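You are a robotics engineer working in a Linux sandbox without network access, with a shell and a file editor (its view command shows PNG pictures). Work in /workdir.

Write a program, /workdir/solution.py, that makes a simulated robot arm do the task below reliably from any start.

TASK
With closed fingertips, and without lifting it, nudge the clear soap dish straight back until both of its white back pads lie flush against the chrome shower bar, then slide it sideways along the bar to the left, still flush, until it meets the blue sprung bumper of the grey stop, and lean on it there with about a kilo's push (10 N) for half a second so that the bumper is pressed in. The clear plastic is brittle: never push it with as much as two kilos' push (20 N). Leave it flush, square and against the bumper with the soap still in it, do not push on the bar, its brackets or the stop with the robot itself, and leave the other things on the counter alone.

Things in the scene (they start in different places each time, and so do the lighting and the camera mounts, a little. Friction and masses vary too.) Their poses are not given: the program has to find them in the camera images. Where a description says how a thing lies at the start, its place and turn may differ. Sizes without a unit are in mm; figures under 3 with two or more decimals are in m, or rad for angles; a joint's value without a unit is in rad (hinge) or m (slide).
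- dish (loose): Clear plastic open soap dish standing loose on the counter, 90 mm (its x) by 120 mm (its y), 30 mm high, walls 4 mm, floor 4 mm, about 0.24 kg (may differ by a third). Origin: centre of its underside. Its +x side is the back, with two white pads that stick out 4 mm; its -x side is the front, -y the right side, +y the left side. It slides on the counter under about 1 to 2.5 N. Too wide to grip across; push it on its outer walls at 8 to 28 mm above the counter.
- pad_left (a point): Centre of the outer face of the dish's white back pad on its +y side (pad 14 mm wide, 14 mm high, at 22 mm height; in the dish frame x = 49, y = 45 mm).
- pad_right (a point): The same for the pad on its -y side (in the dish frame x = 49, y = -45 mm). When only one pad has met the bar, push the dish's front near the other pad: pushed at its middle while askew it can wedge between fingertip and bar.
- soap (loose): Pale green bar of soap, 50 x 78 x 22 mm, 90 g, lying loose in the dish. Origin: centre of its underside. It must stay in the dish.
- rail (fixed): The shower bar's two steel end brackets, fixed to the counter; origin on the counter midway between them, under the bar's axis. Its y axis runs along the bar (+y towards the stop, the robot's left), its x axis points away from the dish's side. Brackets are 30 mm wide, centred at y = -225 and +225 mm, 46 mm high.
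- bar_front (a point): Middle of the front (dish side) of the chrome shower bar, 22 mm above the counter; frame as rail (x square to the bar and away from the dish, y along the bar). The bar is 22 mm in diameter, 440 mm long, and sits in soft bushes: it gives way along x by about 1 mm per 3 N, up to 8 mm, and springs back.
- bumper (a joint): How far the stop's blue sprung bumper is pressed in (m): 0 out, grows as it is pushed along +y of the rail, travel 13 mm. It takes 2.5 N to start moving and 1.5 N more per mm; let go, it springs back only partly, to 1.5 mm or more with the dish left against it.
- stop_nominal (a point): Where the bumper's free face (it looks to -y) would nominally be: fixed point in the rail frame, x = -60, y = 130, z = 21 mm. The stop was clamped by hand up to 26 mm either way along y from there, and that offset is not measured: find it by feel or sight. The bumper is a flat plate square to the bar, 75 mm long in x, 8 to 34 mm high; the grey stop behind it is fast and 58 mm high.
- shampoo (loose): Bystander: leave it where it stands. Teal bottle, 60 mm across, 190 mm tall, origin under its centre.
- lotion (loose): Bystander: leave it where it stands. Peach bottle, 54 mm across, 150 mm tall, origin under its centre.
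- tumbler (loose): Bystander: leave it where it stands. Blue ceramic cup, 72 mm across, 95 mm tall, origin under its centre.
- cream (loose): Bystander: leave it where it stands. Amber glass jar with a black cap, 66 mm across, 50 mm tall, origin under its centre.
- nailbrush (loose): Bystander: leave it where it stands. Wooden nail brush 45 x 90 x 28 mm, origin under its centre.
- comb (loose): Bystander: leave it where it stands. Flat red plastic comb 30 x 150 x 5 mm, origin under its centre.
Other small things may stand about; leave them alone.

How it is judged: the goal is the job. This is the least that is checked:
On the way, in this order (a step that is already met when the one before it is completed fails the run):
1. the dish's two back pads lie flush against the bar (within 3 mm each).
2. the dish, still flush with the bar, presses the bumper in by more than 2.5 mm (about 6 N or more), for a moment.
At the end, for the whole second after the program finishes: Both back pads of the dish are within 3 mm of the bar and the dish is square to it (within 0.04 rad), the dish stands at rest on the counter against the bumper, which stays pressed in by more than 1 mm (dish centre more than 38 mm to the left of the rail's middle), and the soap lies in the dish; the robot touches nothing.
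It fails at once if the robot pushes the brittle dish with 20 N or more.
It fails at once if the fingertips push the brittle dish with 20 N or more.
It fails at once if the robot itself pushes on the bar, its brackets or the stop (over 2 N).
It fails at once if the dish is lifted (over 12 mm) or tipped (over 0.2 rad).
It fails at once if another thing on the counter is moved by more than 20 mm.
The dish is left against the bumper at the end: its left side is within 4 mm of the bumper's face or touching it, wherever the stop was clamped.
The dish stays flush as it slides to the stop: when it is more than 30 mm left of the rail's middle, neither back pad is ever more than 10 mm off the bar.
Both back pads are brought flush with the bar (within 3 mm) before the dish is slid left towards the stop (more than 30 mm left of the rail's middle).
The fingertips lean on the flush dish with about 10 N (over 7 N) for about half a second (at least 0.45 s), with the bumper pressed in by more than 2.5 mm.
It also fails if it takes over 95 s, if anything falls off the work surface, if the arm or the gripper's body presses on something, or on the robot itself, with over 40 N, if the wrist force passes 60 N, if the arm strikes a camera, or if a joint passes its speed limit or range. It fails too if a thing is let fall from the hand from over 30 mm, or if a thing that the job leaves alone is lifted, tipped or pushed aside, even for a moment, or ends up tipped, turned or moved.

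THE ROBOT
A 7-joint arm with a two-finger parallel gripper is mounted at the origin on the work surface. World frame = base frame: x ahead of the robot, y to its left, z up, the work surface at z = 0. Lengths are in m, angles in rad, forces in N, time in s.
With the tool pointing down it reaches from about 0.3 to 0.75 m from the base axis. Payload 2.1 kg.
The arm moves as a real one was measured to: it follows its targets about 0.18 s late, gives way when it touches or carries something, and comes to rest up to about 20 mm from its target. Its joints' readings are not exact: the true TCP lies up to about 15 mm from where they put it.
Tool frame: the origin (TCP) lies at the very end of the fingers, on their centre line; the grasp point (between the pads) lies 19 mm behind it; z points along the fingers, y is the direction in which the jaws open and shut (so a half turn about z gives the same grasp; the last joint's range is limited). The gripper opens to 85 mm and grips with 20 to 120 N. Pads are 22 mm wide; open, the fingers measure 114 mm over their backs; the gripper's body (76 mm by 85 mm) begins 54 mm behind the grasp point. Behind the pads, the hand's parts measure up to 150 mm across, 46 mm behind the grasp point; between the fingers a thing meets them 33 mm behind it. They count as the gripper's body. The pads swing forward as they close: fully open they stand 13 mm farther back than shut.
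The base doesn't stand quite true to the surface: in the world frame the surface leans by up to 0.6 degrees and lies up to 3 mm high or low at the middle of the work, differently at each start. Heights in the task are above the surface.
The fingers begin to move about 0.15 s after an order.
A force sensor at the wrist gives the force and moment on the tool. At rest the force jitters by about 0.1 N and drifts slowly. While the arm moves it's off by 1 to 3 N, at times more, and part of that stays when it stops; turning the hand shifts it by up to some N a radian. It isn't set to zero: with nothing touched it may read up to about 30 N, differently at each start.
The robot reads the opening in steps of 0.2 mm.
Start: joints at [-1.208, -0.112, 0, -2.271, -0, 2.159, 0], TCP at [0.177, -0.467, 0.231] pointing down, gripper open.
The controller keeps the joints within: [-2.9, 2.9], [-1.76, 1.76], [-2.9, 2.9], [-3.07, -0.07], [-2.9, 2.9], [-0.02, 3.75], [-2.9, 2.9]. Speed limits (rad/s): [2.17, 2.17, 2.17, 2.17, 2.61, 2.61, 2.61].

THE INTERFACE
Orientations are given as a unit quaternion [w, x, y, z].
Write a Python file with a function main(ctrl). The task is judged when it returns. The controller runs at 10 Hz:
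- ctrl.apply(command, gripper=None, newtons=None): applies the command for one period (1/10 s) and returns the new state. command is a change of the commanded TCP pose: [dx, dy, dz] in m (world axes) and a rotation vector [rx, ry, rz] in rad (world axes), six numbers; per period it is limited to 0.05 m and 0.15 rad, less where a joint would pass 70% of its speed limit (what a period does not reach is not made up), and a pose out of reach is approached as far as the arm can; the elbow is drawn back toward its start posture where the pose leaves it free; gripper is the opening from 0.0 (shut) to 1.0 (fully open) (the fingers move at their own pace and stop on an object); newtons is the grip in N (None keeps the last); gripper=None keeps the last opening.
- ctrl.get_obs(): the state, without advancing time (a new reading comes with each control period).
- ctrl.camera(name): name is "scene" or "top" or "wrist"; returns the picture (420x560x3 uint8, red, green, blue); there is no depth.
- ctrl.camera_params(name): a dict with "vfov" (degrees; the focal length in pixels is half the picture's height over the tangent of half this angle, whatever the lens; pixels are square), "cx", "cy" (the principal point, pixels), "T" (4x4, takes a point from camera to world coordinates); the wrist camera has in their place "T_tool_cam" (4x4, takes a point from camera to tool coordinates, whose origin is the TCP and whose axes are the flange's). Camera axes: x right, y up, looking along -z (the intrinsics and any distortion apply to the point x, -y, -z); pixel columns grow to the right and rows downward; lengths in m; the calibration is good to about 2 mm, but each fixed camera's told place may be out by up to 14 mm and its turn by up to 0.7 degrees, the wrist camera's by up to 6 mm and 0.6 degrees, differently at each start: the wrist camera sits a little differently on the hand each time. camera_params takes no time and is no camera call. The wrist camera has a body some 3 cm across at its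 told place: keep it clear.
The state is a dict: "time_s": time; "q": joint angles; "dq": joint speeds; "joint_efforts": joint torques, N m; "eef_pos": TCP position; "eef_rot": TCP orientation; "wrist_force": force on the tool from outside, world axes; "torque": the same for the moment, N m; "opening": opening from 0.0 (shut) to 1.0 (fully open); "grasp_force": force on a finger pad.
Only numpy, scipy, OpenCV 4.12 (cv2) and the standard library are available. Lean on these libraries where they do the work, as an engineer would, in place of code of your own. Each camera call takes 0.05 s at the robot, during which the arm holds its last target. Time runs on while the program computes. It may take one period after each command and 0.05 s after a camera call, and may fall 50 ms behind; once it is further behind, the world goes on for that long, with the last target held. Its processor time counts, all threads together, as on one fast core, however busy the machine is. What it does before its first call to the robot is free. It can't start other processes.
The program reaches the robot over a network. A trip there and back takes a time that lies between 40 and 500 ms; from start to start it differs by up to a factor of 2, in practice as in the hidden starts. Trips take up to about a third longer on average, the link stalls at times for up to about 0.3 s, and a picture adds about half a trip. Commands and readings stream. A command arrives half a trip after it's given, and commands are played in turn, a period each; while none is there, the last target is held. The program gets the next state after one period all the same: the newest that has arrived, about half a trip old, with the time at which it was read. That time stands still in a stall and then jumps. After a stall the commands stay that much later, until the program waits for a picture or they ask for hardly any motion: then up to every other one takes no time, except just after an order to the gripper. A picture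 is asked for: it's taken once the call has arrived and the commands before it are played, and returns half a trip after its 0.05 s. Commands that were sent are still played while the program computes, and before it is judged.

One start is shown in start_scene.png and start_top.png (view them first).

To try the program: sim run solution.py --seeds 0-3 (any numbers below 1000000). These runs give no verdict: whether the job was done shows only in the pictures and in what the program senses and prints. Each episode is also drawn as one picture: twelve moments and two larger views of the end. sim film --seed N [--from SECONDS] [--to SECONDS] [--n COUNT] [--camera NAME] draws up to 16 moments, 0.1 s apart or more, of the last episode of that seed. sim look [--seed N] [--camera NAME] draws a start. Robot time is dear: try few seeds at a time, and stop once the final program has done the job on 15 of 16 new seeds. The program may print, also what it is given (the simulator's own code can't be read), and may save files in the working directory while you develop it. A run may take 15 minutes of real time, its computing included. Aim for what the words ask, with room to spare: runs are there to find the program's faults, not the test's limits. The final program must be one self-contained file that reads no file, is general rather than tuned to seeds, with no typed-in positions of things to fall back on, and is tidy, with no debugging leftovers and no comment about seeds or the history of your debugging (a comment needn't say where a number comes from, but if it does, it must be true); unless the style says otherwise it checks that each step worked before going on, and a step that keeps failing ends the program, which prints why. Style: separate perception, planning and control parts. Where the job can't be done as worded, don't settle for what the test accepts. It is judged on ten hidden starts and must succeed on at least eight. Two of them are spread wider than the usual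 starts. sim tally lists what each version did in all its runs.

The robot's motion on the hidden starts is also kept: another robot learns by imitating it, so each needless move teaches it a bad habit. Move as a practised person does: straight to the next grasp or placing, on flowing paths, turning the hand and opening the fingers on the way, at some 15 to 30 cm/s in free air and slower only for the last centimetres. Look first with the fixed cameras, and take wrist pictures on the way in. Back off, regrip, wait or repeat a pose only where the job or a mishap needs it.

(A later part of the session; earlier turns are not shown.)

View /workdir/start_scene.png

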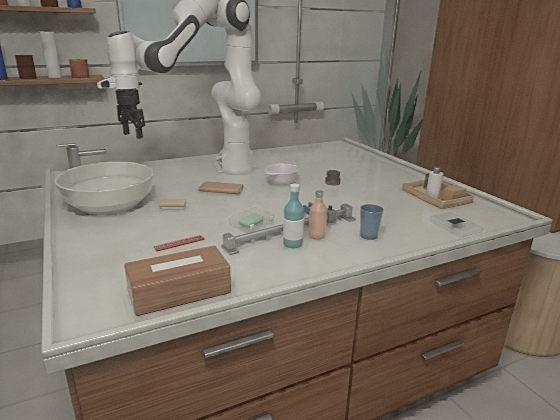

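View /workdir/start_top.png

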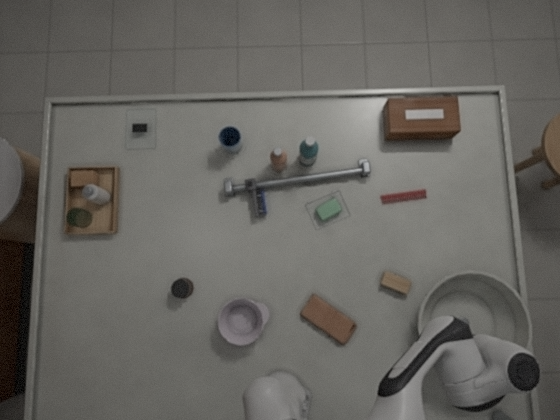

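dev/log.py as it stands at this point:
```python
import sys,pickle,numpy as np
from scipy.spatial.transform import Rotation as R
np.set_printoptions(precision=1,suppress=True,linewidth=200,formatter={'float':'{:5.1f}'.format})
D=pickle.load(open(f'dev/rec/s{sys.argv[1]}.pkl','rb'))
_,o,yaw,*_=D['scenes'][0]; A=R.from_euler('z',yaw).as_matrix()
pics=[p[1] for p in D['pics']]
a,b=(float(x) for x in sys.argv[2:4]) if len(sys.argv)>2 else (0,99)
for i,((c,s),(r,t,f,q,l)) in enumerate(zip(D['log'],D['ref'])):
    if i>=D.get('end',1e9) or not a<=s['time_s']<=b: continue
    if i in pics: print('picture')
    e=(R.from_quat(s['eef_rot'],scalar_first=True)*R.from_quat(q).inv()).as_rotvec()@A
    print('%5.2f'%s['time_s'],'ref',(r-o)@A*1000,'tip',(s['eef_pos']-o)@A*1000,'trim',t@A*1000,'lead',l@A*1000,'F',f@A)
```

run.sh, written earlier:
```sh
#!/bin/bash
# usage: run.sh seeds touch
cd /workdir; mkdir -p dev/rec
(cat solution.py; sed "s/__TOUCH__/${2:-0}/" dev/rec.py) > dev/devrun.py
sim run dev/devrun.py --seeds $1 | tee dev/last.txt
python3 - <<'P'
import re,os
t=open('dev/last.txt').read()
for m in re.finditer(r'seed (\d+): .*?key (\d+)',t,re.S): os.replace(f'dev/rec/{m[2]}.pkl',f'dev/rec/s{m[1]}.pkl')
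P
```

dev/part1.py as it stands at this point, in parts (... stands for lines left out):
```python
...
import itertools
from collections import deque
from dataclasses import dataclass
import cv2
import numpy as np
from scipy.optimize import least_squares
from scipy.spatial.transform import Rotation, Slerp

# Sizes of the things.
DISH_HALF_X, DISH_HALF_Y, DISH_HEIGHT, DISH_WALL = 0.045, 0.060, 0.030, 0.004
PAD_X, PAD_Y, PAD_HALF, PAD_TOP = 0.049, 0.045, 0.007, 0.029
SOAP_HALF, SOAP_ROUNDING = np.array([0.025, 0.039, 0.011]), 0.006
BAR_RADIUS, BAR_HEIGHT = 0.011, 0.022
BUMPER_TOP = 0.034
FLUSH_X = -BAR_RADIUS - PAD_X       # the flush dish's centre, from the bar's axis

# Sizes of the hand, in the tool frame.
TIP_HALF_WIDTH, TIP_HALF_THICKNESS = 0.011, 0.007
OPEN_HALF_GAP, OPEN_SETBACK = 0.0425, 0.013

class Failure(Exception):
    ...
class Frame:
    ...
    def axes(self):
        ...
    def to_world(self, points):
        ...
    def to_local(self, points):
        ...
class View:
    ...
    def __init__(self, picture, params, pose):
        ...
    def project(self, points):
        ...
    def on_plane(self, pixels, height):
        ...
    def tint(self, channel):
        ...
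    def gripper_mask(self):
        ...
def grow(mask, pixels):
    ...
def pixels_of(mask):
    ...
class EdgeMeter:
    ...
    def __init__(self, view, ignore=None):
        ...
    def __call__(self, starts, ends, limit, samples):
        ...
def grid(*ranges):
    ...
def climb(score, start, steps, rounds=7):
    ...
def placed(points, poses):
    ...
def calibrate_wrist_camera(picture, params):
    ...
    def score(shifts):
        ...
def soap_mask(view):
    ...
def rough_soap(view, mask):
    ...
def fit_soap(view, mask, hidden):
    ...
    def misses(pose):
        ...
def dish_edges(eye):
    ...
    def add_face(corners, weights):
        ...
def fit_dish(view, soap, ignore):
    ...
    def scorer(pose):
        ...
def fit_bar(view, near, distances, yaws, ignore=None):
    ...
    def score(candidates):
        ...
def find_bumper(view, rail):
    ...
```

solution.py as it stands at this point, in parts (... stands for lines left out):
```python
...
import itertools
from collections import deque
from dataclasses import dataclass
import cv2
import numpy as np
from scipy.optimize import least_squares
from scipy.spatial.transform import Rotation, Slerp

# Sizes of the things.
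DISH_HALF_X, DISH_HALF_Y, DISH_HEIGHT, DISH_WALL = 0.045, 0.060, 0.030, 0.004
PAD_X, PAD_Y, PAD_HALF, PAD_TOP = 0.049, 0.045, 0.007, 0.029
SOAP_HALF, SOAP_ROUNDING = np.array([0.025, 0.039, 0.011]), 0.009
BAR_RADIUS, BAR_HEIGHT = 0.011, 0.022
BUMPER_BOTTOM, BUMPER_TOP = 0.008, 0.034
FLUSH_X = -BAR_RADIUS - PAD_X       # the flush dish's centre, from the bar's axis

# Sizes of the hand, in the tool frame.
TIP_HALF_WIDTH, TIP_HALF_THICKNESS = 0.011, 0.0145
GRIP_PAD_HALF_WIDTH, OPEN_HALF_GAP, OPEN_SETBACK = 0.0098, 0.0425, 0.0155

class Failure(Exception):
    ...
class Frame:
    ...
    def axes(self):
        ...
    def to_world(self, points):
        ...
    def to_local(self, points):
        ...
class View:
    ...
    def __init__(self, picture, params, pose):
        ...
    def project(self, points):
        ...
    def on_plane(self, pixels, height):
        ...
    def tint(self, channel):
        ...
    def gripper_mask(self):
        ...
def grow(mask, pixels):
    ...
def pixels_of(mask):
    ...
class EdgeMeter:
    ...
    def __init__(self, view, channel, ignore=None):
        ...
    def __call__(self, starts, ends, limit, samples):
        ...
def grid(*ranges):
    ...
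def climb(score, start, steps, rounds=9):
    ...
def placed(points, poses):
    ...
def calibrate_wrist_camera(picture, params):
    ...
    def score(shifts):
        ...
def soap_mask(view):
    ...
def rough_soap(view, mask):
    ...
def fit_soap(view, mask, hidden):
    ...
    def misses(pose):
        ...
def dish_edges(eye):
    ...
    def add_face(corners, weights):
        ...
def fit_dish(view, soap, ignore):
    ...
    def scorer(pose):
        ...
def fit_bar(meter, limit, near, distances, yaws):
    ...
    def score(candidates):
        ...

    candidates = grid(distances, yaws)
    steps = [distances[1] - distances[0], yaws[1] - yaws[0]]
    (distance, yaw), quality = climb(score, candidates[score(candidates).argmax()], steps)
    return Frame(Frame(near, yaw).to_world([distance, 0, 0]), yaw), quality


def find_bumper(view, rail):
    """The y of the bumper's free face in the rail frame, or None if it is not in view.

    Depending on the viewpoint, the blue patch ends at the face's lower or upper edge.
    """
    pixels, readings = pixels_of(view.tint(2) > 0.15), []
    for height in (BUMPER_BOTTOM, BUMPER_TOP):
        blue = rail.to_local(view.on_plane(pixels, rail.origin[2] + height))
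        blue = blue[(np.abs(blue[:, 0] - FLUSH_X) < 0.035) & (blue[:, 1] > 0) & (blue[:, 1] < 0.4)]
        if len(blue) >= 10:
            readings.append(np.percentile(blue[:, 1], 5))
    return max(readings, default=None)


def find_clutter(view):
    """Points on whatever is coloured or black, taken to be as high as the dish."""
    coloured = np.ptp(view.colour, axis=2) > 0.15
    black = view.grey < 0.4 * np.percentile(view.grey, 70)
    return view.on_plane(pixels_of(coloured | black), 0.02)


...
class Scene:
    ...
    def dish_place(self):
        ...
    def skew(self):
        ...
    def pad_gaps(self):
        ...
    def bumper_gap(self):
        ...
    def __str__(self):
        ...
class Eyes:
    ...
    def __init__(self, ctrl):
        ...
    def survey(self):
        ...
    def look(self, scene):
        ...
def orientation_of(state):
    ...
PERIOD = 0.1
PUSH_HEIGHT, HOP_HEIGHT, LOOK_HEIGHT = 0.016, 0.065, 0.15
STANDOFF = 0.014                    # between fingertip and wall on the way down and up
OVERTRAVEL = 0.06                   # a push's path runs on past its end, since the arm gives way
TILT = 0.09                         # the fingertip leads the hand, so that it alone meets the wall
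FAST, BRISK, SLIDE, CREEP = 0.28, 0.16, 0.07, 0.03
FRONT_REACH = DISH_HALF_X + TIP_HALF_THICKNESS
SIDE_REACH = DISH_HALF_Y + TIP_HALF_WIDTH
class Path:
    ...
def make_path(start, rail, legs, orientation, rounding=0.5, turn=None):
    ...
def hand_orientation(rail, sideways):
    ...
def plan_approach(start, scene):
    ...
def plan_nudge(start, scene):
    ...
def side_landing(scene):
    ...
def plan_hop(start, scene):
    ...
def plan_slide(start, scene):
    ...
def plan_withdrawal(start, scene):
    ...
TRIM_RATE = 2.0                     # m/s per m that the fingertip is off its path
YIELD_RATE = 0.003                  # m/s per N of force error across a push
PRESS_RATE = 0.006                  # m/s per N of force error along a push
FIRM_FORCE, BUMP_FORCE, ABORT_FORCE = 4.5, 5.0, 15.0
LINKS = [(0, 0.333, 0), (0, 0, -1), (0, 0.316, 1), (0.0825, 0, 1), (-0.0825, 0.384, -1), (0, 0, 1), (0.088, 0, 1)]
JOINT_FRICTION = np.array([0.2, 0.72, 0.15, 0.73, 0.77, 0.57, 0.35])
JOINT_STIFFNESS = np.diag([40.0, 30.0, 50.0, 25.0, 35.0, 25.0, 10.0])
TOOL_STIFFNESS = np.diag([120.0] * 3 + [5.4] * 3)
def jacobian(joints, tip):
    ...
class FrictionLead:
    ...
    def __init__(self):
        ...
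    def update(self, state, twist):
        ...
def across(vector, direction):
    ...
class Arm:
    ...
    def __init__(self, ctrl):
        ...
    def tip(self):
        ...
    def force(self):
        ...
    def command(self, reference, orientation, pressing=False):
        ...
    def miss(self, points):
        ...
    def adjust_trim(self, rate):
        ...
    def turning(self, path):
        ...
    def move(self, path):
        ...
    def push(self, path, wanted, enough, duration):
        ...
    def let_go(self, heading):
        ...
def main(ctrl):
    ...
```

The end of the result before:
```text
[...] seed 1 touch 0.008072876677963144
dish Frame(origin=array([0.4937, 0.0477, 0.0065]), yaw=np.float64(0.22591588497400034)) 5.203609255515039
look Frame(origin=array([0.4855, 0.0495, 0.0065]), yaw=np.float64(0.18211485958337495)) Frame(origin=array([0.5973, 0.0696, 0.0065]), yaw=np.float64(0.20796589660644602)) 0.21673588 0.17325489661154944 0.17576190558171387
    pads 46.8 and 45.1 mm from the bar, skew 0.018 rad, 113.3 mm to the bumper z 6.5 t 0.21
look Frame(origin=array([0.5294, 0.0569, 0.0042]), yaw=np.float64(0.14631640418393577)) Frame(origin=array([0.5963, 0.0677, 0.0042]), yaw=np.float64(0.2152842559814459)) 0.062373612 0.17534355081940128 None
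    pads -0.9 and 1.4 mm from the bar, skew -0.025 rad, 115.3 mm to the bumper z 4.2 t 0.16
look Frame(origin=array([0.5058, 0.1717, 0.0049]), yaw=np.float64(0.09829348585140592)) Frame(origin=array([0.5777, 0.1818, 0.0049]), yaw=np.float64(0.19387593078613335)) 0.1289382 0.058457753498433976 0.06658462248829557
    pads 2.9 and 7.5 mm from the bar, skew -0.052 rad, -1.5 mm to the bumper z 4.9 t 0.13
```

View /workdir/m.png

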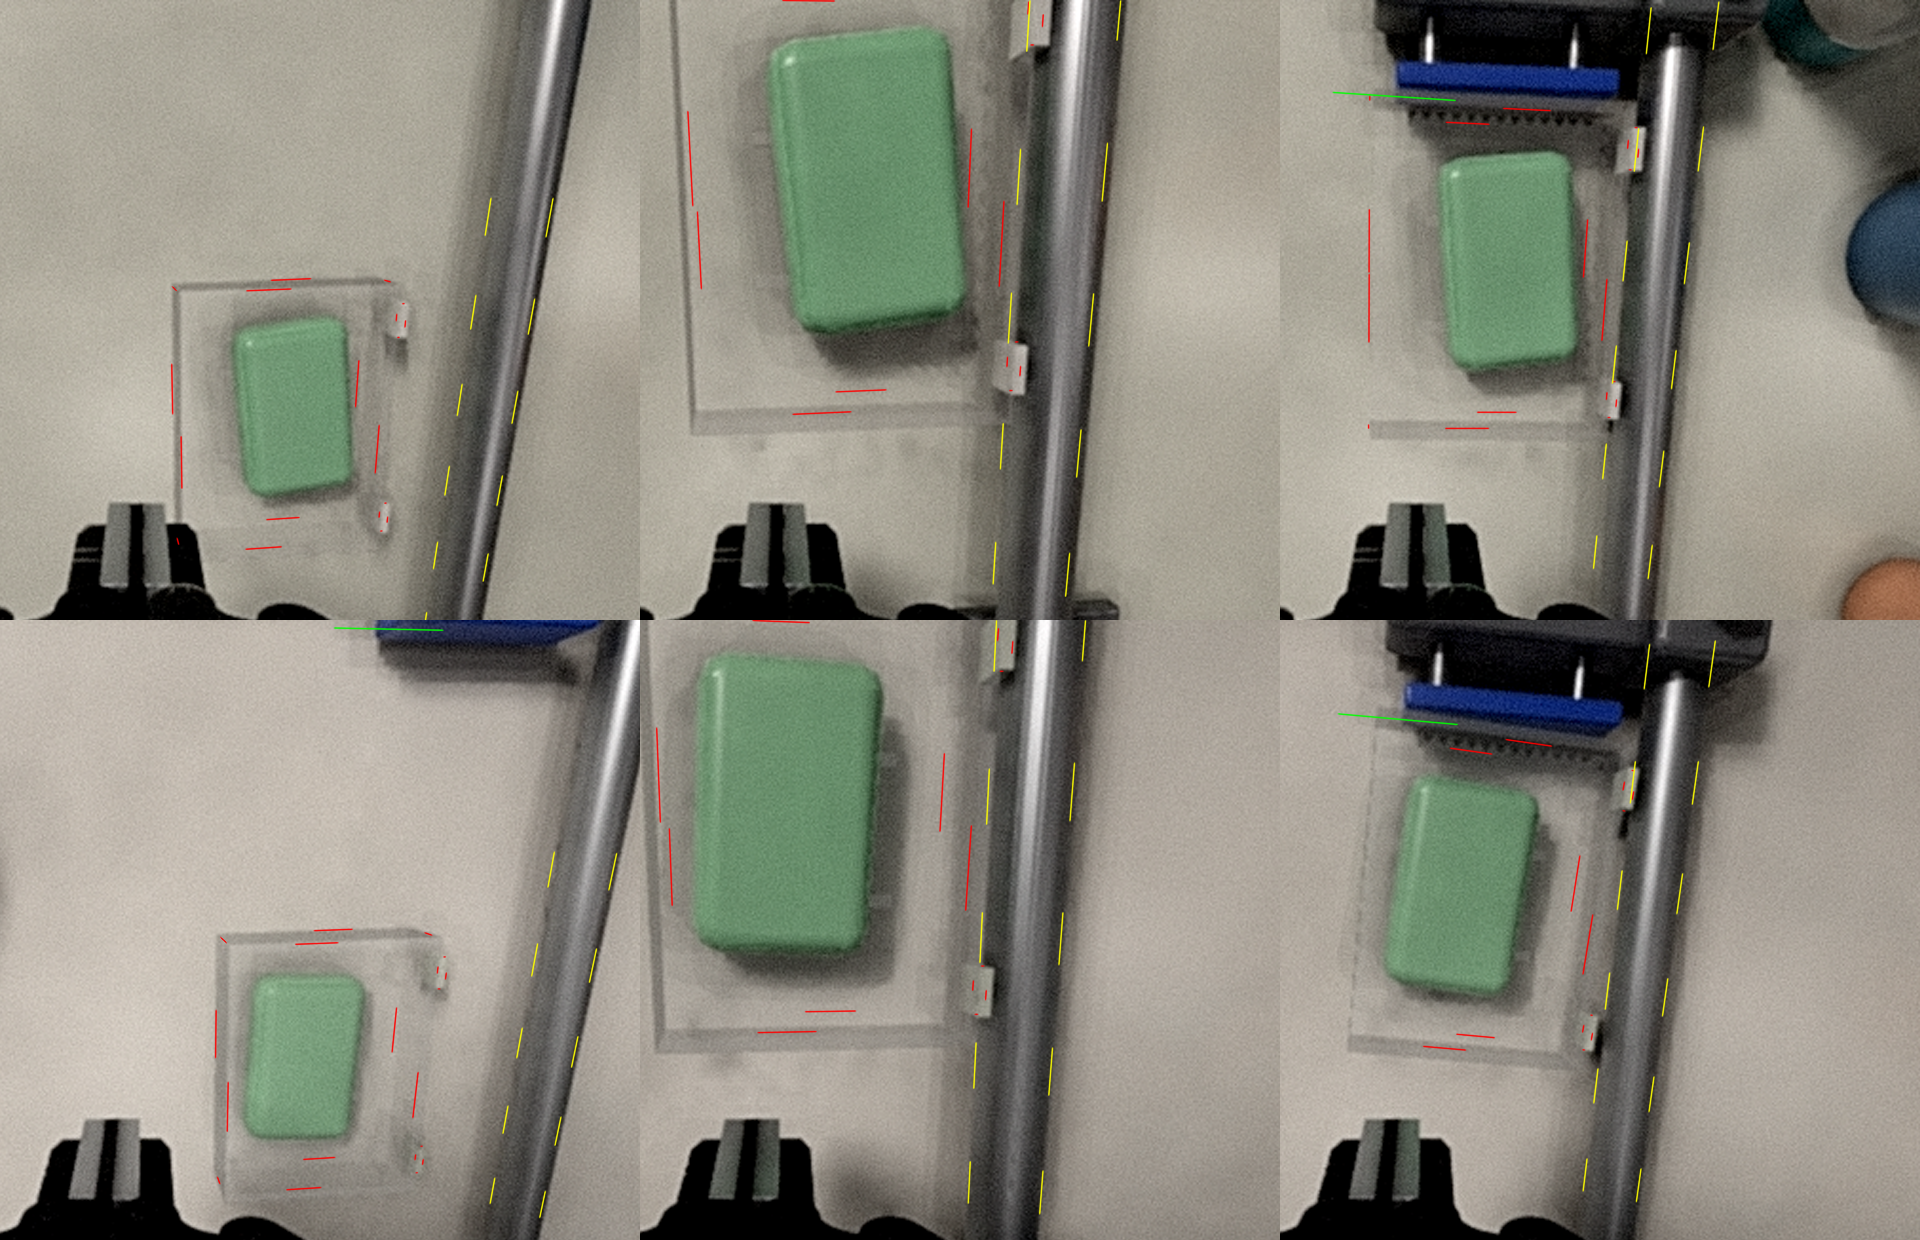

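```bash
cd /workdir; python3 - <<'E'
s=open('solution.py').read()
a=s.index("def find_bumper"); b=s.index("def find_clutter")
s=s[:a]+'''def find_bumper(view, rail):
    """The y of the bumper's free face in the rail frame, or None if it is not in view."""
    blue = rail.to_local(view.on_plane(pixels_of(view.tint(2) > 0.15), rail.origin[2] + BUMPER_TOP))
    blue = blue[(np.abs(blue[:, 0] - FLUSH_X) < 0.035) & (blue[:, 1] > 0) & (blue[:, 1] < 0.4)]
    return np.percentile(blue[:, 1], 10) if len(blue) >= 10 else None


'''+s[b:]
s=s.replace("BUMPER_BOTTOM, BUMPER_TOP = 0.008, 0.034","BUMPER_TOP = 0.034")
open('solution.py','w').write(s)
E
dev/run.sh 1,5,21 1 | cut -c1-220; python3 dev/log.py 5 3.5 30
```

```text
seed 1: ran (22.45 s, 0.12 s of it while the program computed)
  peaks (forces smoothed over 0.04 s; joint_speed as a share of its limit): {'wrist_N': 10.45, 'joint_speed': 0.28}
  printed:
    survey Frame(origin=array([0.4663, 0.0736, 0.    ]), yaw=np.float64(0.1834681505022051)) Frame(origin=array([0.5919, 0.0979, 0.    ]), yaw=np.float64(0.19143257141113362)) 0.77920425 0.16747520395745158
    dish Frame(origin=array([0.4939, 0.0476, 0.0067]), yaw=np.float64(0.22733865290869912)) 5.385999108850956
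    look Frame(origin=array([0.4857, 0.0492, 0.0067]), yaw=np.float64(0.17904843074072999)) Frame(origin=array([0.5977, 0.0696, 0.0067]), yaw=np.float64(0.20856672668457105)) 0.22069083 0.16952282083486744 0.171461134849
    pads 46.9 and 45.3 mm from the bar, skew 0.019 rad, 109.5 mm to the bumper
    nudge True [-0.1203 -0.0008  0.0173] [-0.4851 -0.6487  1.0088]
    look Frame(origin=array([0.5299, 0.0529, 0.0042]), yaw=np.float64(0.1460113428784551)) Frame(origin=array([0.5963, 0.0643, 0.0042]), yaw=np.float64(0.223265457153321)) 0.06435919 0.17525808692683725 None
    pads -1.5 and 1.1 mm from the bar, skew -0.029 rad, 115.3 mm to the bumper
    lean True [-0.0737  0.0501  0.0151] [0.497  0.0875 0.7679]
    look Frame(origin=array([0.5089, 0.1732, 0.005 ]), yaw=np.float64(0.14409553624634874)) Frame(origin=array([0.5783, 0.184 , 0.005 ]), yaw=np.float64(0.20320674133300848)) 0.091177136 0.05316891231008949 0.05992895547
    pads 2.1 and 3.1 mm from the bar, skew -0.011 rad, -6.8 mm to the bumper
    TOUCH z 0.008085012444807946 vision [np.float64(0.0067), np.float64(0.0042), np.float64(0.005)] [ 2.172   0.2934 -3.3088]
    key 78221972
seed 5: ran (23.88 s, 0.06 s of it while the program computed)
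  peaks (forces smoothed over 0.04 s; joint_speed as a share of its limit): {'wrist_N': 10.45, 'joint_speed': 0.33}
  printed:
    survey Frame(origin=array([0.4961, 0.0116, 0.    ]), yaw=np.float64(-0.3496465560406997)) Frame(origin=array([0.5961, 0.0024, 0.    ]), yaw=np.float64(-0.09143066406249942)) 0.8632921 0.19460144862228612
    dish Frame(origin=array([0.4979, 0.0071, 0.0061]), yaw=np.float64(-0.34719586098107397)) 3.3876010015606877
    look Frame(origin=array([0.5064, 0.0069, 0.0061]), yaw=np.float64(-0.3676619254341993)) Frame(origin=array([ 0.6055, -0.0018,  0.0061]), yaw=np.float64(-0.08230566406249949)) 0.36573237 0.19475922817939223 None
    pads 37.9 and 61.4 mm from the bar, skew -0.265 rad, 134.8 mm to the bumper
    nudge True [-0.1223 -0.0022  0.0174] [-1.2322 -0.372  -0.0189]
    look Frame(origin=array([0.5532, 0.012 , 0.0037]), yaw=np.float64(-0.08846317770891363)) Frame(origin=array([0.6049, 0.0047, 0.0037]), yaw=np.float64(-0.08588806152343706)) 0.07064681 0.18814483565353202 None
    pads 0.9 and -0.7 mm from the bar, skew 0.018 rad, 128.1 mm to the bumper
    lean True [-0.07    0.0647  0.0166] [-0.2218 -0.0014  0.0147]
    look Frame(origin=array([0.5662, 0.1484, 0.0086]), yaw=np.float64(-0.09437402153587596)) Frame(origin=array([0.6165, 0.141 , 0.0086]), yaw=np.float64(-0.08991931152343713)) 0.12592421 0.051062000300463525 0.059443335
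    pads -0.6 and -2.0 mm from the bar, skew 0.016 rad, -8.9 mm to the bumper
    TOUCH z 0.0077652446837485 vision [np.float64(0.0061), np.float64(0.0037), np.float64(0.0086)] [ 1.3796  0.0583 -4.7177]
    key 72685012
seed 21: ran (23.87 s, 0.06 s of it while the program computed)
  peaks (forces smoothed over 0.04 s; joint_speed as a share of its limit): {'wrist_N': 10.66, 'joint_speed': 0.36}
  printed:
    survey Frame(origin=array([ 0.5776, -0.0925,  0.    ]), yaw=np.float64(0.2788411894407712)) Frame(origin=array([ 0.6514, -0.1051,  0.    ]), yaw=np.float64(-0.1683773040771479)) 0.9181113 0.23383530748393602
    dish Frame(origin=array([ 0.5712, -0.1079,  0.0111]), yaw=np.float64(0.107296338005889)) 3.190893967077136
    look Frame(origin=array([ 0.572 , -0.1134,  0.0111]), yaw=np.float64(0.2729004029472951)) Frame(origin=array([ 0.6603, -0.121 ,  0.0111]), yaw=np.float64(-0.146233261108398)) 0.31832805 0.22809139487784003 None
    pads 42.9 and 20.3 mm from the bar, skew 0.254 rad, 168.1 mm to the bumper
    nudge True [-0.1248  0.0131  0.0166] [-0.3012  0.1669  0.371 ]
    look Frame(origin=array([ 0.5975, -0.1309,  0.0091]), yaw=np.float64(0.0028040089195664817)) Frame(origin=array([ 0.6539, -0.1332,  0.0091]), yaw=np.float64(-0.13904039001464805)) 0.088186026 0.24148089747693852 None
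    pads -4.9 and -2.7 mm from the bar, skew -0.024 rad, 181.5 mm to the bumper
    lean True [-0.0694  0.1115  0.0162] [ 0.5674 -0.4655  0.3786]
    look Frame(origin=array([0.6308, 0.0504, 0.0095]), yaw=np.float64(-0.0007209255331733761)) Frame(origin=array([0.6891, 0.0467, 0.0095]), yaw=np.float64(-0.1579407806396481)) 0.1539183 0.05713177750180792 0.0596130899
    pads -2.0 and -1.3 mm from the bar, skew -0.008 rad, -2.9 mm to the bumper
    TOUCH z 0.01055374419622809 vision [np.float64(0.0111), np.float64(0.0091), np.float64(0.0095)] [ 1.8826 -0.1713 -3.7043]
    key 75467557
seed 1 drawn, picture: /workdir/pics/film_10_1.png
seed 5 drawn, picture: /workdir/pics/film_10_5.png
seed 21 drawn, picture: /workdir/pics/film_10_21.png
3 run
 3.59 ref [-183.6  10.0 143.9] tip [-179.3  10.0 143.5] trim [  6.5  -3.0   2.6] lead [  6.2   5.9  -1.6] F [ -0.5  -0.6   0.3]
picture
 3.97 ref [-183.6   9.8 142.6] tip [-179.1  10.2 144.3] trim [  5.6  -3.0   2.7] lead [  3.5   3.3  -3.7] F [ -0.1   0.4  -0.6]
 4.07 ref [-183.8   9.1 137.3] tip [-179.1  10.1 144.2] trim [  4.7  -3.0   2.7] lead [ -0.2  -0.7  -6.7] F [ -0.2   0.2  -0.6]
 4.17 ref [-184.1   7.7 126.8] tip [-179.0   9.5 143.9] trim [  3.8  -3.0   2.7] lead [ -0.8  -1.7  -7.2] F [ -0.3  -0.1  -0.7]
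 4.27 ref [-184.6   5.7 112.2] tip [-179.5   7.1 140.9] trim [  2.9  -2.9   2.7] lead [ -0.9  -1.8  -7.3] F [ -0.5  -0.4  -0.6]
 4.37 ref [-185.1   3.6  96.4] tip [-181.3   3.4 133.2] trim [  2.1  -2.4   2.7] lead [ -0.9  -1.7  -7.2] F [ -1.4   0.2  -0.8]
 4.47 ref [-185.6   1.6  81.1] tip [-183.4  -0.3 121.4] trim [  1.6  -1.4   2.6] lead [ -1.1  -1.6  -7.1] F [  0.4  -0.9  -0.4]
 4.57 ref [-186.0   0.2  67.6] tip [-185.3  -3.1 106.7] trim [  1.4   0.0   2.4] lead [ -1.4  -1.4  -7.0] F [ -0.1  -0.2   0.1]
 4.67 ref [-186.1  -0.5  56.4] tip [-187.1  -4.9  90.8] trim [  1.5   1.6   2.2] lead [ -1.7  -1.0  -6.8] F [ -0.5  -0.2   1.0]
 4.77 ref [-186.2  -0.7  46.8] tip [-188.5  -5.4  75.5] trim [  1.8   3.1   2.0] lead [ -2.0  -0.6  -6.6] F [  1.1   0.4   0.7]
 4.87 ref [-186.2  -0.7  37.8] tip [-189.2  -4.7  62.0] trim [  2.4   4.4   1.8] lead [ -2.4  -0.2  -6.3] F [  1.2  -0.2   0.8]
 4.96 ref [-186.0  -0.7  29.3] tip [-189.7  -3.4  51.4] trim [  3.0   5.3   1.8] lead [ -2.7   0.2  -6.1] F [  0.5  -0.2   0.9]
 5.07 ref [-185.1  -0.7  22.3] tip [-190.6  -1.5  40.6] trim [  3.7   5.9   1.8] lead [  3.1   1.1  -4.1] F [  0.0  -0.3   0.5]
 5.17 ref [-183.0  -0.7  18.0] tip [-191.6   0.2  32.0] trim [  4.6   6.0   1.8] lead [  5.9   1.3  -3.4] F [ -0.4   0.4  -0.2]
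 5.27 ref [-179.7  -0.7  16.3] tip [-190.8   1.7  25.2] trim [  5.7   5.9   1.8] lead [  6.0   1.8  -3.4] F [  0.5   0.2   0.3]
 5.37 ref [-175.9  -0.7  16.0] tip [-186.8   2.9  20.8] trim [  6.8   5.4   1.9] lead [  4.2   1.2  -2.9] F [ -0.2   0.2   0.3]
 5.46 ref [-171.9  -0.7  16.0] tip [-181.8   3.5  18.3] trim [  7.2   4.6   1.9] lead [  3.7   1.0  -2.9] F [ -0.7  -0.3   0.6]
 5.57 ref [-167.9  -0.7  16.0] tip [-176.1   3.7  16.7] trim [  7.1   3.9   1.5] lead [  3.6   1.1  -2.9] F [ -1.1   0.7   0.0]
 5.67 ref [-163.9  -0.7  16.0] tip [-171.5   3.2  16.3] trim [  7.1   2.8   1.3] lead [  3.6   1.1  -3.0] F [ -0.4   0.7   0.1]
 5.77 ref [-159.9  -0.7  16.0] tip [-167.9   2.6  16.1] trim [  7.1   1.8   1.1] lead [  3.6   1.2  -3.0] F [  0.6   0.2  -1.4]
 5.86 ref [-155.9  -0.7  16.0] tip [-164.7   2.0  16.1] trim [  7.1   1.1   1.4] lead [  3.6   1.2  -3.1] F [  0.6   0.6  -1.9]
 5.96 ref [-151.9  -0.7  16.0] tip [-160.8   1.4  16.2] trim [  7.1   0.4   1.9] lead [  3.6   1.2  -3.1] F [  0.7   0.2  -1.4]
 6.07 ref [-147.9  -0.7  16.0] tip [-156.2   0.7  16.2] trim [  7.1  -0.1   2.1] lead [  3.6   1.2  -3.1] F [  0.2   1.0  -1.1]
 6.17 ref [-143.9  -0.7  16.0] tip [-151.8   0.1  16.2] trim [  7.1  -0.6   2.4] lead [  3.6   1.2  -3.2] F [  0.3   0.3  -1.0]
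 6.27 ref [-139.9  -0.7  16.0] tip [-147.7  -0.6  16.3] trim [  7.1  -0.9   2.5] lead [  3.6   1.2  -3.2] F [  0.6  -0.2  -0.3]
 6.37 ref [-135.9  -0.7  16.0] tip [-143.7  -1.2  16.4] trim [  7.1  -0.9   2.5] lead [  3.7   1.1  -3.2] F [  0.2   0.1  -0.3]
 6.47 ref [-131.9  -0.7  16.0] tip [-139.7  -1.8  16.4] trim [  7.1  -0.8   2.4] lead [  3.7   0.8  -3.2] F [  0.1   0.7  -0.3]
 6.57 ref [-127.9  -0.7  16.0] tip [-135.6  -2.1  16.5] trim [  7.1  -0.8   2.3] lead [  3.7   0.6  -3.3] F [  0.2   0.6  -0.7]
 6.67 ref [-123.9  -0.7  16.0] tip [-131.6  -2.2  16.5] trim [  7.1  -0.7   2.3] lead [  3.8   0.3  -3.3] F [ -0.3   0.2  -1.3]
 6.77 ref [-120.3  -0.7  16.0] tip [-127.5  -2.4  16.5] trim [  7.1  -0.4   2.5] lead [  3.8   0.1  -3.3] F [  1.0   0.9  -1.0]
 6.87 ref [-116.9  -0.7  16.0] tip [-124.0  -2.8  16.5] trim [  7.1  -0.4   2.6] lead [  3.8  -0.1  -3.3] F [  1.4   0.5  -1.0]
 6.97 ref [-113.8  -0.7  16.0] tip [-120.8  -3.7  16.5] trim [  7.1  -0.1   2.7] lead [  3.9  -0.3  -3.3] F [  1.2   0.9  -1.0]
 7.06 ref [-110.8  -0.7  16.0] tip [-117.8  -4.2  16.5] trim [  7.1   0.3   2.8] lead [  3.9  -0.5  -3.3] F [  3.9   0.2  -4.4]
 7.17 ref [-107.8  -0.7  16.0] tip [-117.4  -4.1  16.5] trim [  7.1   0.9   4.0] lead [  3.9  -0.6  -3.4] F [  4.8   1.0  -3.0]
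 7.27 ref [-106.4  -0.7  16.0] tip [-117.1  -4.2  16.6] trim [  7.1   1.3   4.7] lead [  3.9  -0.6  -3.4] F [  5.2   1.6  -4.0]
 7.37 ref [-105.3  -0.7  16.0] tip [-116.8  -4.2  16.7] trim [  7.1   1.6   5.7] lead [  3.9  -0.6  -3.4] F [  6.2   1.4  -3.8]
 7.47 ref [-104.9  -0.7  16.0] tip [-116.6  -4.2  16.8] trim [  7.1   1.9   6.6] lead [  3.9  -0.6  -3.4] F [  6.8   1.7  -3.7]
 7.56 ref [-112.9  -0.7  16.0] tip [-116.5  -4.2  16.8] trim [  7.1   1.4   7.7] lead [  3.9  -0.6  -3.4] F [  6.8   1.5  -3.5]
 7.67 ref [-120.9  -0.7  16.0] tip [-116.5  -4.2  16.9] trim [  7.1   0.9   8.7] lead [  3.9  -0.6  -3.4] F [  6.5   1.6  -3.1]
 7.77 ref [-128.9  -0.7  16.0] tip [-116.5  -4.2  16.8] trim [  7.1   0.4   9.7] lead [  3.9  -0.6  -3.4] F [  6.2   1.8  -4.6]
 7.87 ref [-130.9  -0.7  16.0] tip [-116.8  -4.2  16.6] trim [  7.1  -0.1  11.1] lead [  3.9  -0.6  -3.4] F [  3.2   1.6  -3.7]
 7.97 ref [-132.9  -0.7  16.0] tip [-118.0  -3.9  16.3] trim [  7.1  -0.6  12.2] lead [  3.9  -0.6  -3.4] F [  0.3   0.7  -1.0]
 8.06 ref [-134.9  -0.7  16.0] tip [-118.7  -3.3  16.1] trim [  7.1  -0.8  12.5] lead [ -3.5  -0.8   1.3] F [ -0.6   0.1  -0.4]
 8.17 ref [-136.9  -0.7  16.0] tip [-119.4  -2.5  16.3] trim [  7.1  -0.9  12.6] lead [ -3.9  -0.5   2.6] F [ -1.0   0.3  -0.4]
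 8.26 ref [-138.9  -0.7  16.0] tip [-122.3  -2.2  17.4] trim [  7.1  -0.9  12.7] lead [ -3.9  -0.2   3.0] F [ -1.2  -0.5  -0.0]
 8.37 ref [-138.9  -0.7  17.3] tip [-127.1  -2.3  20.1] trim [  3.8  -0.6  12.7] lead [ -5.4  -1.1   4.1] F [ -1.0   0.4  -0.3]
 8.47 ref [-138.9  -0.7  22.7] tip [-130.7  -2.2  22.8] trim [  1.4  -0.3  12.7] lead [ -6.3  -1.7   4.6] F [ -1.0  -0.0  -0.5]
 8.57 ref [-138.4  -1.3  32.7] tip [-134.3  -2.1  25.1] trim [ -0.2  -0.0  12.8] lead [ -6.3  -1.8   4.6] F [ -1.2  -0.2   0.1]
 8.67 ref [-136.5  -4.3  44.1] tip [-137.3  -2.3  28.1] trim [ -1.1   0.3  12.9] lead [ -3.9  -1.6   4.9] F [ -1.1  -0.1   0.4]
 8.77 ref [-132.0 -11.2  52.6] tip [-138.0  -2.8  34.1] trim [ -1.4   0.5  12.9] lead [  2.6  -1.0   5.9] F [ -1.1  -0.2   0.2]
 8.87 ref [-125.0 -22.0  56.9] tip [-137.0  -3.7  43.4] trim [ -1.4   0.7  12.9] lead [  2.9  -0.9   6.0] F [ -1.1   0.1  -0.4]
 8.97 ref [-116.6 -34.9  59.1] tip [-134.6  -6.6  54.4] trim [ -1.3   0.7  12.9] lead [  3.8  -0.4  -2.2] F [ -0.2  -0.3  -0.8]
 9.07 ref [-107.9 -48.2  60.6] tip [-129.6 -13.2  64.4] trim [ -1.0   0.0  12.2] lead [  3.9  -1.2  -2.6] F [  0.1  -0.0  -1.3]
 9.16 ref [-99.4 -61.3  62.2] tip [-123.3 -22.9  69.4] trim [ -0.8  -0.6  10.3] lead [  3.8  -1.2  -2.4] F [ -0.3  -0.4  -1.6]
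 9.27 ref [-92.0 -72.7  63.5] tip [-116.4 -38.4  71.8] trim [ -0.7  -1.0   7.9] lead [  3.8  -1.3  -2.4] F [ -0.2   0.3  -1.1]
 9.37 ref [-86.9 -80.5  64.5] tip [-109.2 -54.1  72.4] trim [ -0.3  -1.0   5.4] lead [  3.8  -1.3  -2.4] F [ -0.2  -0.1  -1.0]
 9.47 ref [-84.5 -84.2  64.9] tip [-101.7 -68.4  71.8] trim [  0.5  -0.7   3.1] lead [  3.7  -1.4  -2.4] F [ -0.4   0.7   0.1]
 9.57 ref [-84.0 -85.0  65.0] tip [-94.8 -79.6  69.9] trim [  1.6  -0.3   1.3] lead [  3.7  -1.5  -2.5] F [ -0.8   1.4  -0.8]
 9.67 ref [-84.0 -85.0  65.0] tip [-89.5 -86.3  67.3] trim [  1.6  -0.3   1.3] lead [  3.6  -1.5  -2.5] F [ -1.0   1.7  -1.1]
 9.76 ref [-84.0 -85.0  65.0] tip [-86.3 -88.5  64.6] trim [  1.6  -0.3   1.3] lead [  3.6  -1.6  -2.6] F [ -1.1   1.1  -0.8]
 9.87 ref [-84.0 -85.0  65.0] tip [-84.6 -88.7  62.2] trim [  1.6  -0.3   1.3] lead [  3.6  -1.6  -2.6] F [ -0.5   0.7  -0.6]
 9.97 ref [-84.0 -85.0  65.0] tip [-84.1 -88.7  61.3] trim [  1.6  -0.3   1.3] lead [  3.6  -1.6  -2.6] F [ -0.7   0.7  -0.2]
picture
10.24 ref [-84.1 -84.4  63.9] tip [-83.8 -88.7  61.5] trim [  1.6   0.6   1.8] lead [  3.9  -0.8  -4.2] F [  0.2   0.0  -0.2]
10.33 ref [-84.5 -82.8  59.9] tip [-83.8 -88.7  61.5] trim [  1.5   1.5   2.2] lead [  1.5   1.1  -5.7] F [  0.0   0.1  -0.1]
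10.43 ref [-85.0 -80.5  52.8] tip [-83.9 -88.6  61.2] trim [  1.4   2.4   2.6] lead [ -0.5   2.3  -6.2] F [  0.1  -0.2  -0.3]
10.54 ref [-85.3 -78.9  44.2] tip [-84.8 -86.8  59.1] trim [  1.4   3.3   2.9] lead [ -1.2   2.4  -6.3] F [ -0.1   0.2  -0.8]
10.64 ref [-85.4 -78.3  35.7] tip [-86.6 -83.1  54.7] trim [  1.5   4.1   3.2] lead [ -1.5   1.5  -6.5] F [  0.1  -0.6  -0.3]
10.74 ref [-85.4 -78.2  27.9] tip [-87.5 -79.1  48.2] trim [  1.8   4.4   3.3] lead [ -1.4   0.9  -6.4] F [  0.0  -0.9  -0.3]
10.84 ref [-85.4 -77.6  21.0] tip [-87.9 -76.5  39.9] trim [  2.3   4.3   3.3] lead [ -0.8   0.8  -6.2] F [ -0.0  -0.5   0.1]
10.94 ref [-85.4 -76.0  16.4] tip [-88.5 -75.7  31.0] trim [  2.8   3.9   3.3] lead [ -0.7   1.6  -6.1] F [ -0.1   0.2   0.1]
11.04 ref [-85.4 -73.1  14.2] tip [-89.3 -75.6  22.6] trim [  3.4   3.4   3.3] lead [ -1.0   2.6  -6.0] F [  0.1  -0.2  -0.9]
11.13 ref [-85.4 -69.1  13.7] tip [-90.1 -75.0  16.3] trim [  4.2   3.0   3.2] lead [ -1.5   2.3  -6.0] F [  0.1   0.0   0.2]
11.24 ref [-85.3 -64.3  13.7] tip [-90.6 -73.0  11.4] trim [  5.5   2.9   2.9] lead [ -2.1   2.0  -4.6] F [ -0.3   0.1   0.6]
11.33 ref [-85.0 -58.6  13.7] tip [-90.7 -70.4   9.7] trim [  7.1   2.9   3.1] lead [ -2.4   1.8  -3.8] F [ -0.2   0.6   0.4]
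11.44 ref [-84.7 -52.0  13.7] tip [-90.3 -66.5   9.6] trim [  8.7   3.0   3.7] lead [ -2.6   1.7  -3.5] F [  0.2   0.3  -0.0]
11.54 ref [-84.3 -45.1  13.7] tip [-89.3 -61.9  10.1] trim [ 10.1   3.0   4.4] lead [ -2.6   1.7  -3.5] F [  0.7   1.9   0.1]
11.64 ref [-83.8 -38.1  13.7] tip [-88.7 -56.9  10.4] trim [ 11.2   3.0   4.9] lead [ -2.7   1.6  -3.6] F [  0.8   1.4  -0.3]
11.74 ref [-83.4 -31.1  13.7] tip [-87.6 -50.8  11.0] trim [ 12.2   2.9   5.5] lead [ -2.7   1.6  -3.8] F [  0.8   1.8   1.3]
11.84 ref [-83.0 -24.2  13.7] tip [-86.1 -43.6  11.9] trim [ 13.0   2.9   5.5] lead [ -2.3   1.6  -4.1] F [  0.4   1.4   0.1]
11.94 ref [-82.6 -17.2  13.7] tip [-84.5 -36.3  12.9] trim [ 13.7   2.9   5.7] lead [ -1.0   1.6  -4.2] F [  0.5   0.8   0.5]
12.04 ref [-82.2 -10.2  13.7] tip [-83.0 -29.1  13.8] trim [ 14.2   2.9   5.5] lead [  0.7   1.6  -4.4] F [  1.0   0.7   0.7]
12.14 ref [-81.8  -3.2  13.7] tip [-81.4 -22.0  14.3] trim [ 14.3   2.9   5.2] lead [  2.5   1.7  -4.5] F [  1.4   0.8  -0.6]
12.24 ref [-81.4   3.8  13.7] tip [-79.2 -15.0  14.6] trim [ 14.0   2.9   5.1] lead [  4.1   1.9  -4.5] F [  1.1   1.4  -0.9]
12.34 ref [-81.0  10.8  13.7] tip [-76.8  -8.0  14.5] trim [ 13.5   2.9   5.0] lead [  5.2   2.0  -4.6] F [  1.6   1.1  -0.8]
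12.44 ref [-80.5  17.8  13.7] tip [-74.5  -1.1  14.2] trim [ 12.4   3.0   5.0] lead [  5.8   2.2  -4.6] F [  1.1   1.3  -0.3]
12.54 ref [-80.1  24.8  13.7] tip [-72.7   5.9  13.9] trim [ 11.1   3.1   4.8] lead [  6.2   2.3  -4.7] F [  0.8   1.8   0.0]
12.64 ref [-79.7  31.7  13.7] tip [-71.8  13.0  13.6] trim [  9.6   3.2   4.6] lead [  6.4   2.4  -4.7] F [  0.7   2.0  -0.1]
12.74 ref [-79.3  38.7  13.7] tip [-71.5  20.1  13.5] trim [  8.0   3.3   4.5] lead [  6.4   2.5  -4.8] F [  0.8   0.9  -0.7]
12.84 ref [-78.9  45.7  13.7] tip [-71.7  27.2  13.6] trim [  6.5   3.4   4.6] lead [  6.4   2.6  -4.8] F [  0.4   0.9  -0.1]
12.94 ref [-78.5  52.6  13.7] tip [-72.1  34.6  13.7] trim [  5.2   3.5   4.5] lead [  6.3   2.7  -4.7] F [  0.0   1.5  -0.2]
13.04 ref [-78.2  58.8  13.7] tip [-72.8  42.0  13.8] trim [  4.1   3.6   4.4] lead [  6.1   2.7  -4.6] F [  0.5   1.1  -0.2]
13.14 ref [-77.9  63.9  13.7] tip [-73.8  49.1  13.8] trim [  3.2   3.6   4.3] lead [  5.9   2.8  -4.5] F [  0.3   0.7  -0.2]
13.24 ref [-77.8  67.9  13.7] tip [-74.9  55.9  13.9] trim [  2.6   3.7   4.2] lead [  5.7   2.8  -4.4] F [  0.1   0.8  -0.0]
13.34 ref [-77.8  71.0  13.7] tip [-75.9  61.9  13.9] trim [  2.3   3.7   4.0] lead [  5.6   2.9  -4.4] F [  0.1   0.6  -0.4]
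13.44 ref [-77.8  74.0  13.7] tip [-76.8  66.7  14.0] trim [  2.3   3.7   3.9] lead [  5.5   2.9  -4.3] F [  0.0   0.9  -0.7]
13.54 ref [-77.8  77.0  13.7] tip [-77.5  70.4  14.0] trim [  2.5   3.7   3.9] lead [  5.3   2.9  -4.3] F [  0.4   1.1  -0.8]
13.64 ref [-77.8  80.0  13.7] tip [-77.6  72.3  14.1] trim [  2.8   3.7   3.9] lead [  5.1   2.9  -4.2] F [ -0.2   3.8  -0.5]
13.74 ref [-77.8  83.0  13.7] tip [-77.4  72.4  14.1] trim [  3.3   3.7   3.8] lead [  5.0   2.9  -4.1] F [ -0.1   4.4  -0.8]
13.84 ref [-77.7  86.0  13.7] tip [-77.1  72.9  14.1] trim [  3.7   3.7   3.8] lead [  4.8   2.8  -4.0] F [ -0.5   5.3  -0.8]
13.94 ref [-77.7  89.0  13.7] tip [-76.5  73.8  14.1] trim [  4.2   3.7   3.8] lead [  4.8   2.8  -4.0] F [ -0.4   6.2  -0.8]
14.04 ref [-77.7  91.6  13.7] tip [-75.7  74.7  14.1] trim [  4.5   3.7   3.8] lead [  4.8   2.8  -4.0] F [ -0.4   7.2  -0.7]
14.14 ref [-77.7  93.6  13.7] tip [-74.8  75.4  14.2] trim [  4.6   3.7   3.8] lead [  4.8   2.8  -4.0] F [  0.1   7.8  -1.1]
14.23 ref [-77.7  95.2  13.7] tip [-74.0  76.1  14.2] trim [  4.5   3.7   3.8] lead [  4.8   2.8  -4.0] F [ -0.9   8.4  -1.2]
14.34 ref [-77.7  96.5  13.7] tip [-73.2  76.6  14.2] trim [  4.5   3.7   3.9] lead [  4.8   2.8  -4.0] F [ -0.6   9.2  -0.9]
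14.44 ref [-77.7  97.3  13.7] tip [-72.8  77.0  14.3] trim [  4.2   3.7   3.9] lead [  4.8   2.8  -4.0] F [ -0.6   9.8  -1.0]
14.54 ref [-77.7  97.7  13.7] tip [-72.5  77.3  14.3] trim [  3.8   3.7   4.0] lead [  4.8   2.8  -4.0] F [ -0.7  10.3  -1.5]
14.64 ref [-77.7  97.9  13.7] tip [-72.4  77.5  14.3] trim [  3.4   3.7   4.2] lead [  4.8   2.8  -4.0] F [ -0.8  10.4  -1.1]
14.74 ref [-77.7  97.9  13.7] tip [-72.4  77.5  14.3] trim [  3.1   3.7   4.2] lead [  4.8   2.8  -4.0] F [ -0.7  10.3  -1.1]
14.84 ref [-77.7  89.9  13.7] tip [-72.4  77.5  14.3] trim [  3.3   3.7   4.5] lead [  4.8   2.8  -4.0] F [ -0.7  10.5  -1.6]
14.94 ref [-77.8  81.9  13.7] tip [-72.4  77.4  14.3] trim [  3.5   3.7   5.0] lead [  4.8   2.8  -4.0] F [ -0.2   9.3  -1.5]
15.03 ref [-77.8  73.9  13.7] tip [-72.3  77.3  14.3] trim [  3.6   3.7   5.5] lead [  4.8   2.8  -4.0] F [ -0.1   6.9  -1.4]
15.14 ref [-77.8  65.9  13.7] tip [-72.3  77.1  14.3] trim [  3.6   3.7   5.9] lead [  4.8   2.8  -4.0] F [ -0.1   3.7  -1.0]
15.24 ref [-77.8  63.5  13.7] tip [-72.1  76.2  14.3] trim [  3.7   3.7   6.2] lead [  4.8   2.8  -4.0] F [  0.4   1.1  -0.8]
15.26 ref [-77.8  61.5  13.7] tip [-72.0  76.0  14.3] trim [  3.6   3.7   6.4] lead [  1.8  -0.4  -2.4] F [  0.5   0.8  -0.4]
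15.43 ref [-77.8  59.5  13.7] tip [-71.0  71.3  14.3] trim [  3.4   3.7   6.5] lead [ -0.3  -1.4  -1.0] F [ -0.2  -0.0   0.0]
15.54 ref [-77.8  59.5  15.0] tip [-70.4  68.9  14.3] trim [  2.0   1.4   6.5] lead [ -2.4  -1.6   3.1] F [  0.4  -0.0   0.2]
15.64 ref [-77.8  59.5  20.3] tip [-70.1  66.5  14.2] trim [  0.5  -0.5   6.5] lead [ -4.8  -1.6   5.0] F [  0.0   0.3  -0.1]
15.73 ref [-77.8  59.5  31.0] tip [-70.6  63.6  13.5] trim [ -1.0  -1.9   6.5] lead [ -6.0  -1.4   4.9] F [ -0.0   0.1   0.4]
15.84 ref [-78.0  60.0  45.6] tip [-71.7  60.1  13.7] trim [ -2.5  -2.7   6.5] lead [ -6.5  -0.9   4.9] F [ -0.4   0.5   0.7]
15.93 ref [-78.7  61.8  61.2] tip [-72.8  57.7  16.6] trim [ -3.7  -2.8   6.5] lead [ -6.6  -0.5   4.9] F [  0.6   0.3   0.6]
16.04 ref [-80.2  65.5  76.4] tip [-74.6  56.2  24.4] trim [ -4.7  -2.4   6.5] lead [ -6.7  -0.5   4.9] F [  0.3   0.2   0.9]
16.14 ref [-82.2  70.6  91.3] tip [-76.5  56.1  36.3] trim [ -5.3  -1.8   6.5] lead [ -6.7  -0.5   4.8] F [  0.3   0.5   0.3]
16.24 ref [-84.4  76.0 105.4] tip [-78.1  57.1  51.9] trim [ -5.6  -1.1   6.5] lead [ -6.8  -0.6   4.7] F [ -0.3   0.9   0.9]
16.33 ref [-86.1  80.4 117.0] tip [-79.7  59.0  67.8] trim [ -5.6  -0.3   6.4] lead [ -7.0  -0.5   4.5] F [  0.4   0.6  -0.4]
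16.44 ref [-87.2  83.2 124.2] tip [-82.2  62.9  86.3] trim [ -5.6   0.5   6.2] lead [ -7.1  -0.3   4.4] F [ -0.2   0.5   0.2]
16.54 ref [-87.7  84.3 127.1] tip [-85.1  68.0 101.9] trim [ -5.4   1.6   5.9] lead [ -7.3  -0.4   4.2] F [ -0.2   0.2   0.2]
16.64 ref [-87.7  84.6 127.7] tip [-88.0  74.2 115.4] trim [ -5.1   2.7   5.5] lead [ -7.2  -0.5   4.0] F [  0.7  -0.1  -1.3]
16.74 ref [-87.7  84.6 127.7] tip [-90.5  79.8 125.7] trim [ -5.1   2.7   5.5] lead [ -7.3  -0.7   3.9] F [  0.1  -0.2  -1.0]
16.84 ref [-87.7  84.6 127.7] tip [-92.2  83.5 131.5] trim [ -5.1   2.7   5.5] lead [ -7.4  -0.9   3.8] F [  0.6  -0.1  -0.8]
16.94 ref [-87.7  84.6 127.7] tip [-93.1  85.2 133.1] trim [ -5.1   2.7   5.5] lead [ -7.4  -0.9   3.7] F [  0.4  -0.2  -0.4]
17.04 ref [-87.7  84.6 127.7] tip [-93.9  85.4 132.5] trim [ -5.1   2.7   5.5] lead [ -7.4  -1.0   3.7] F [  0.3   0.4  -0.2]
```

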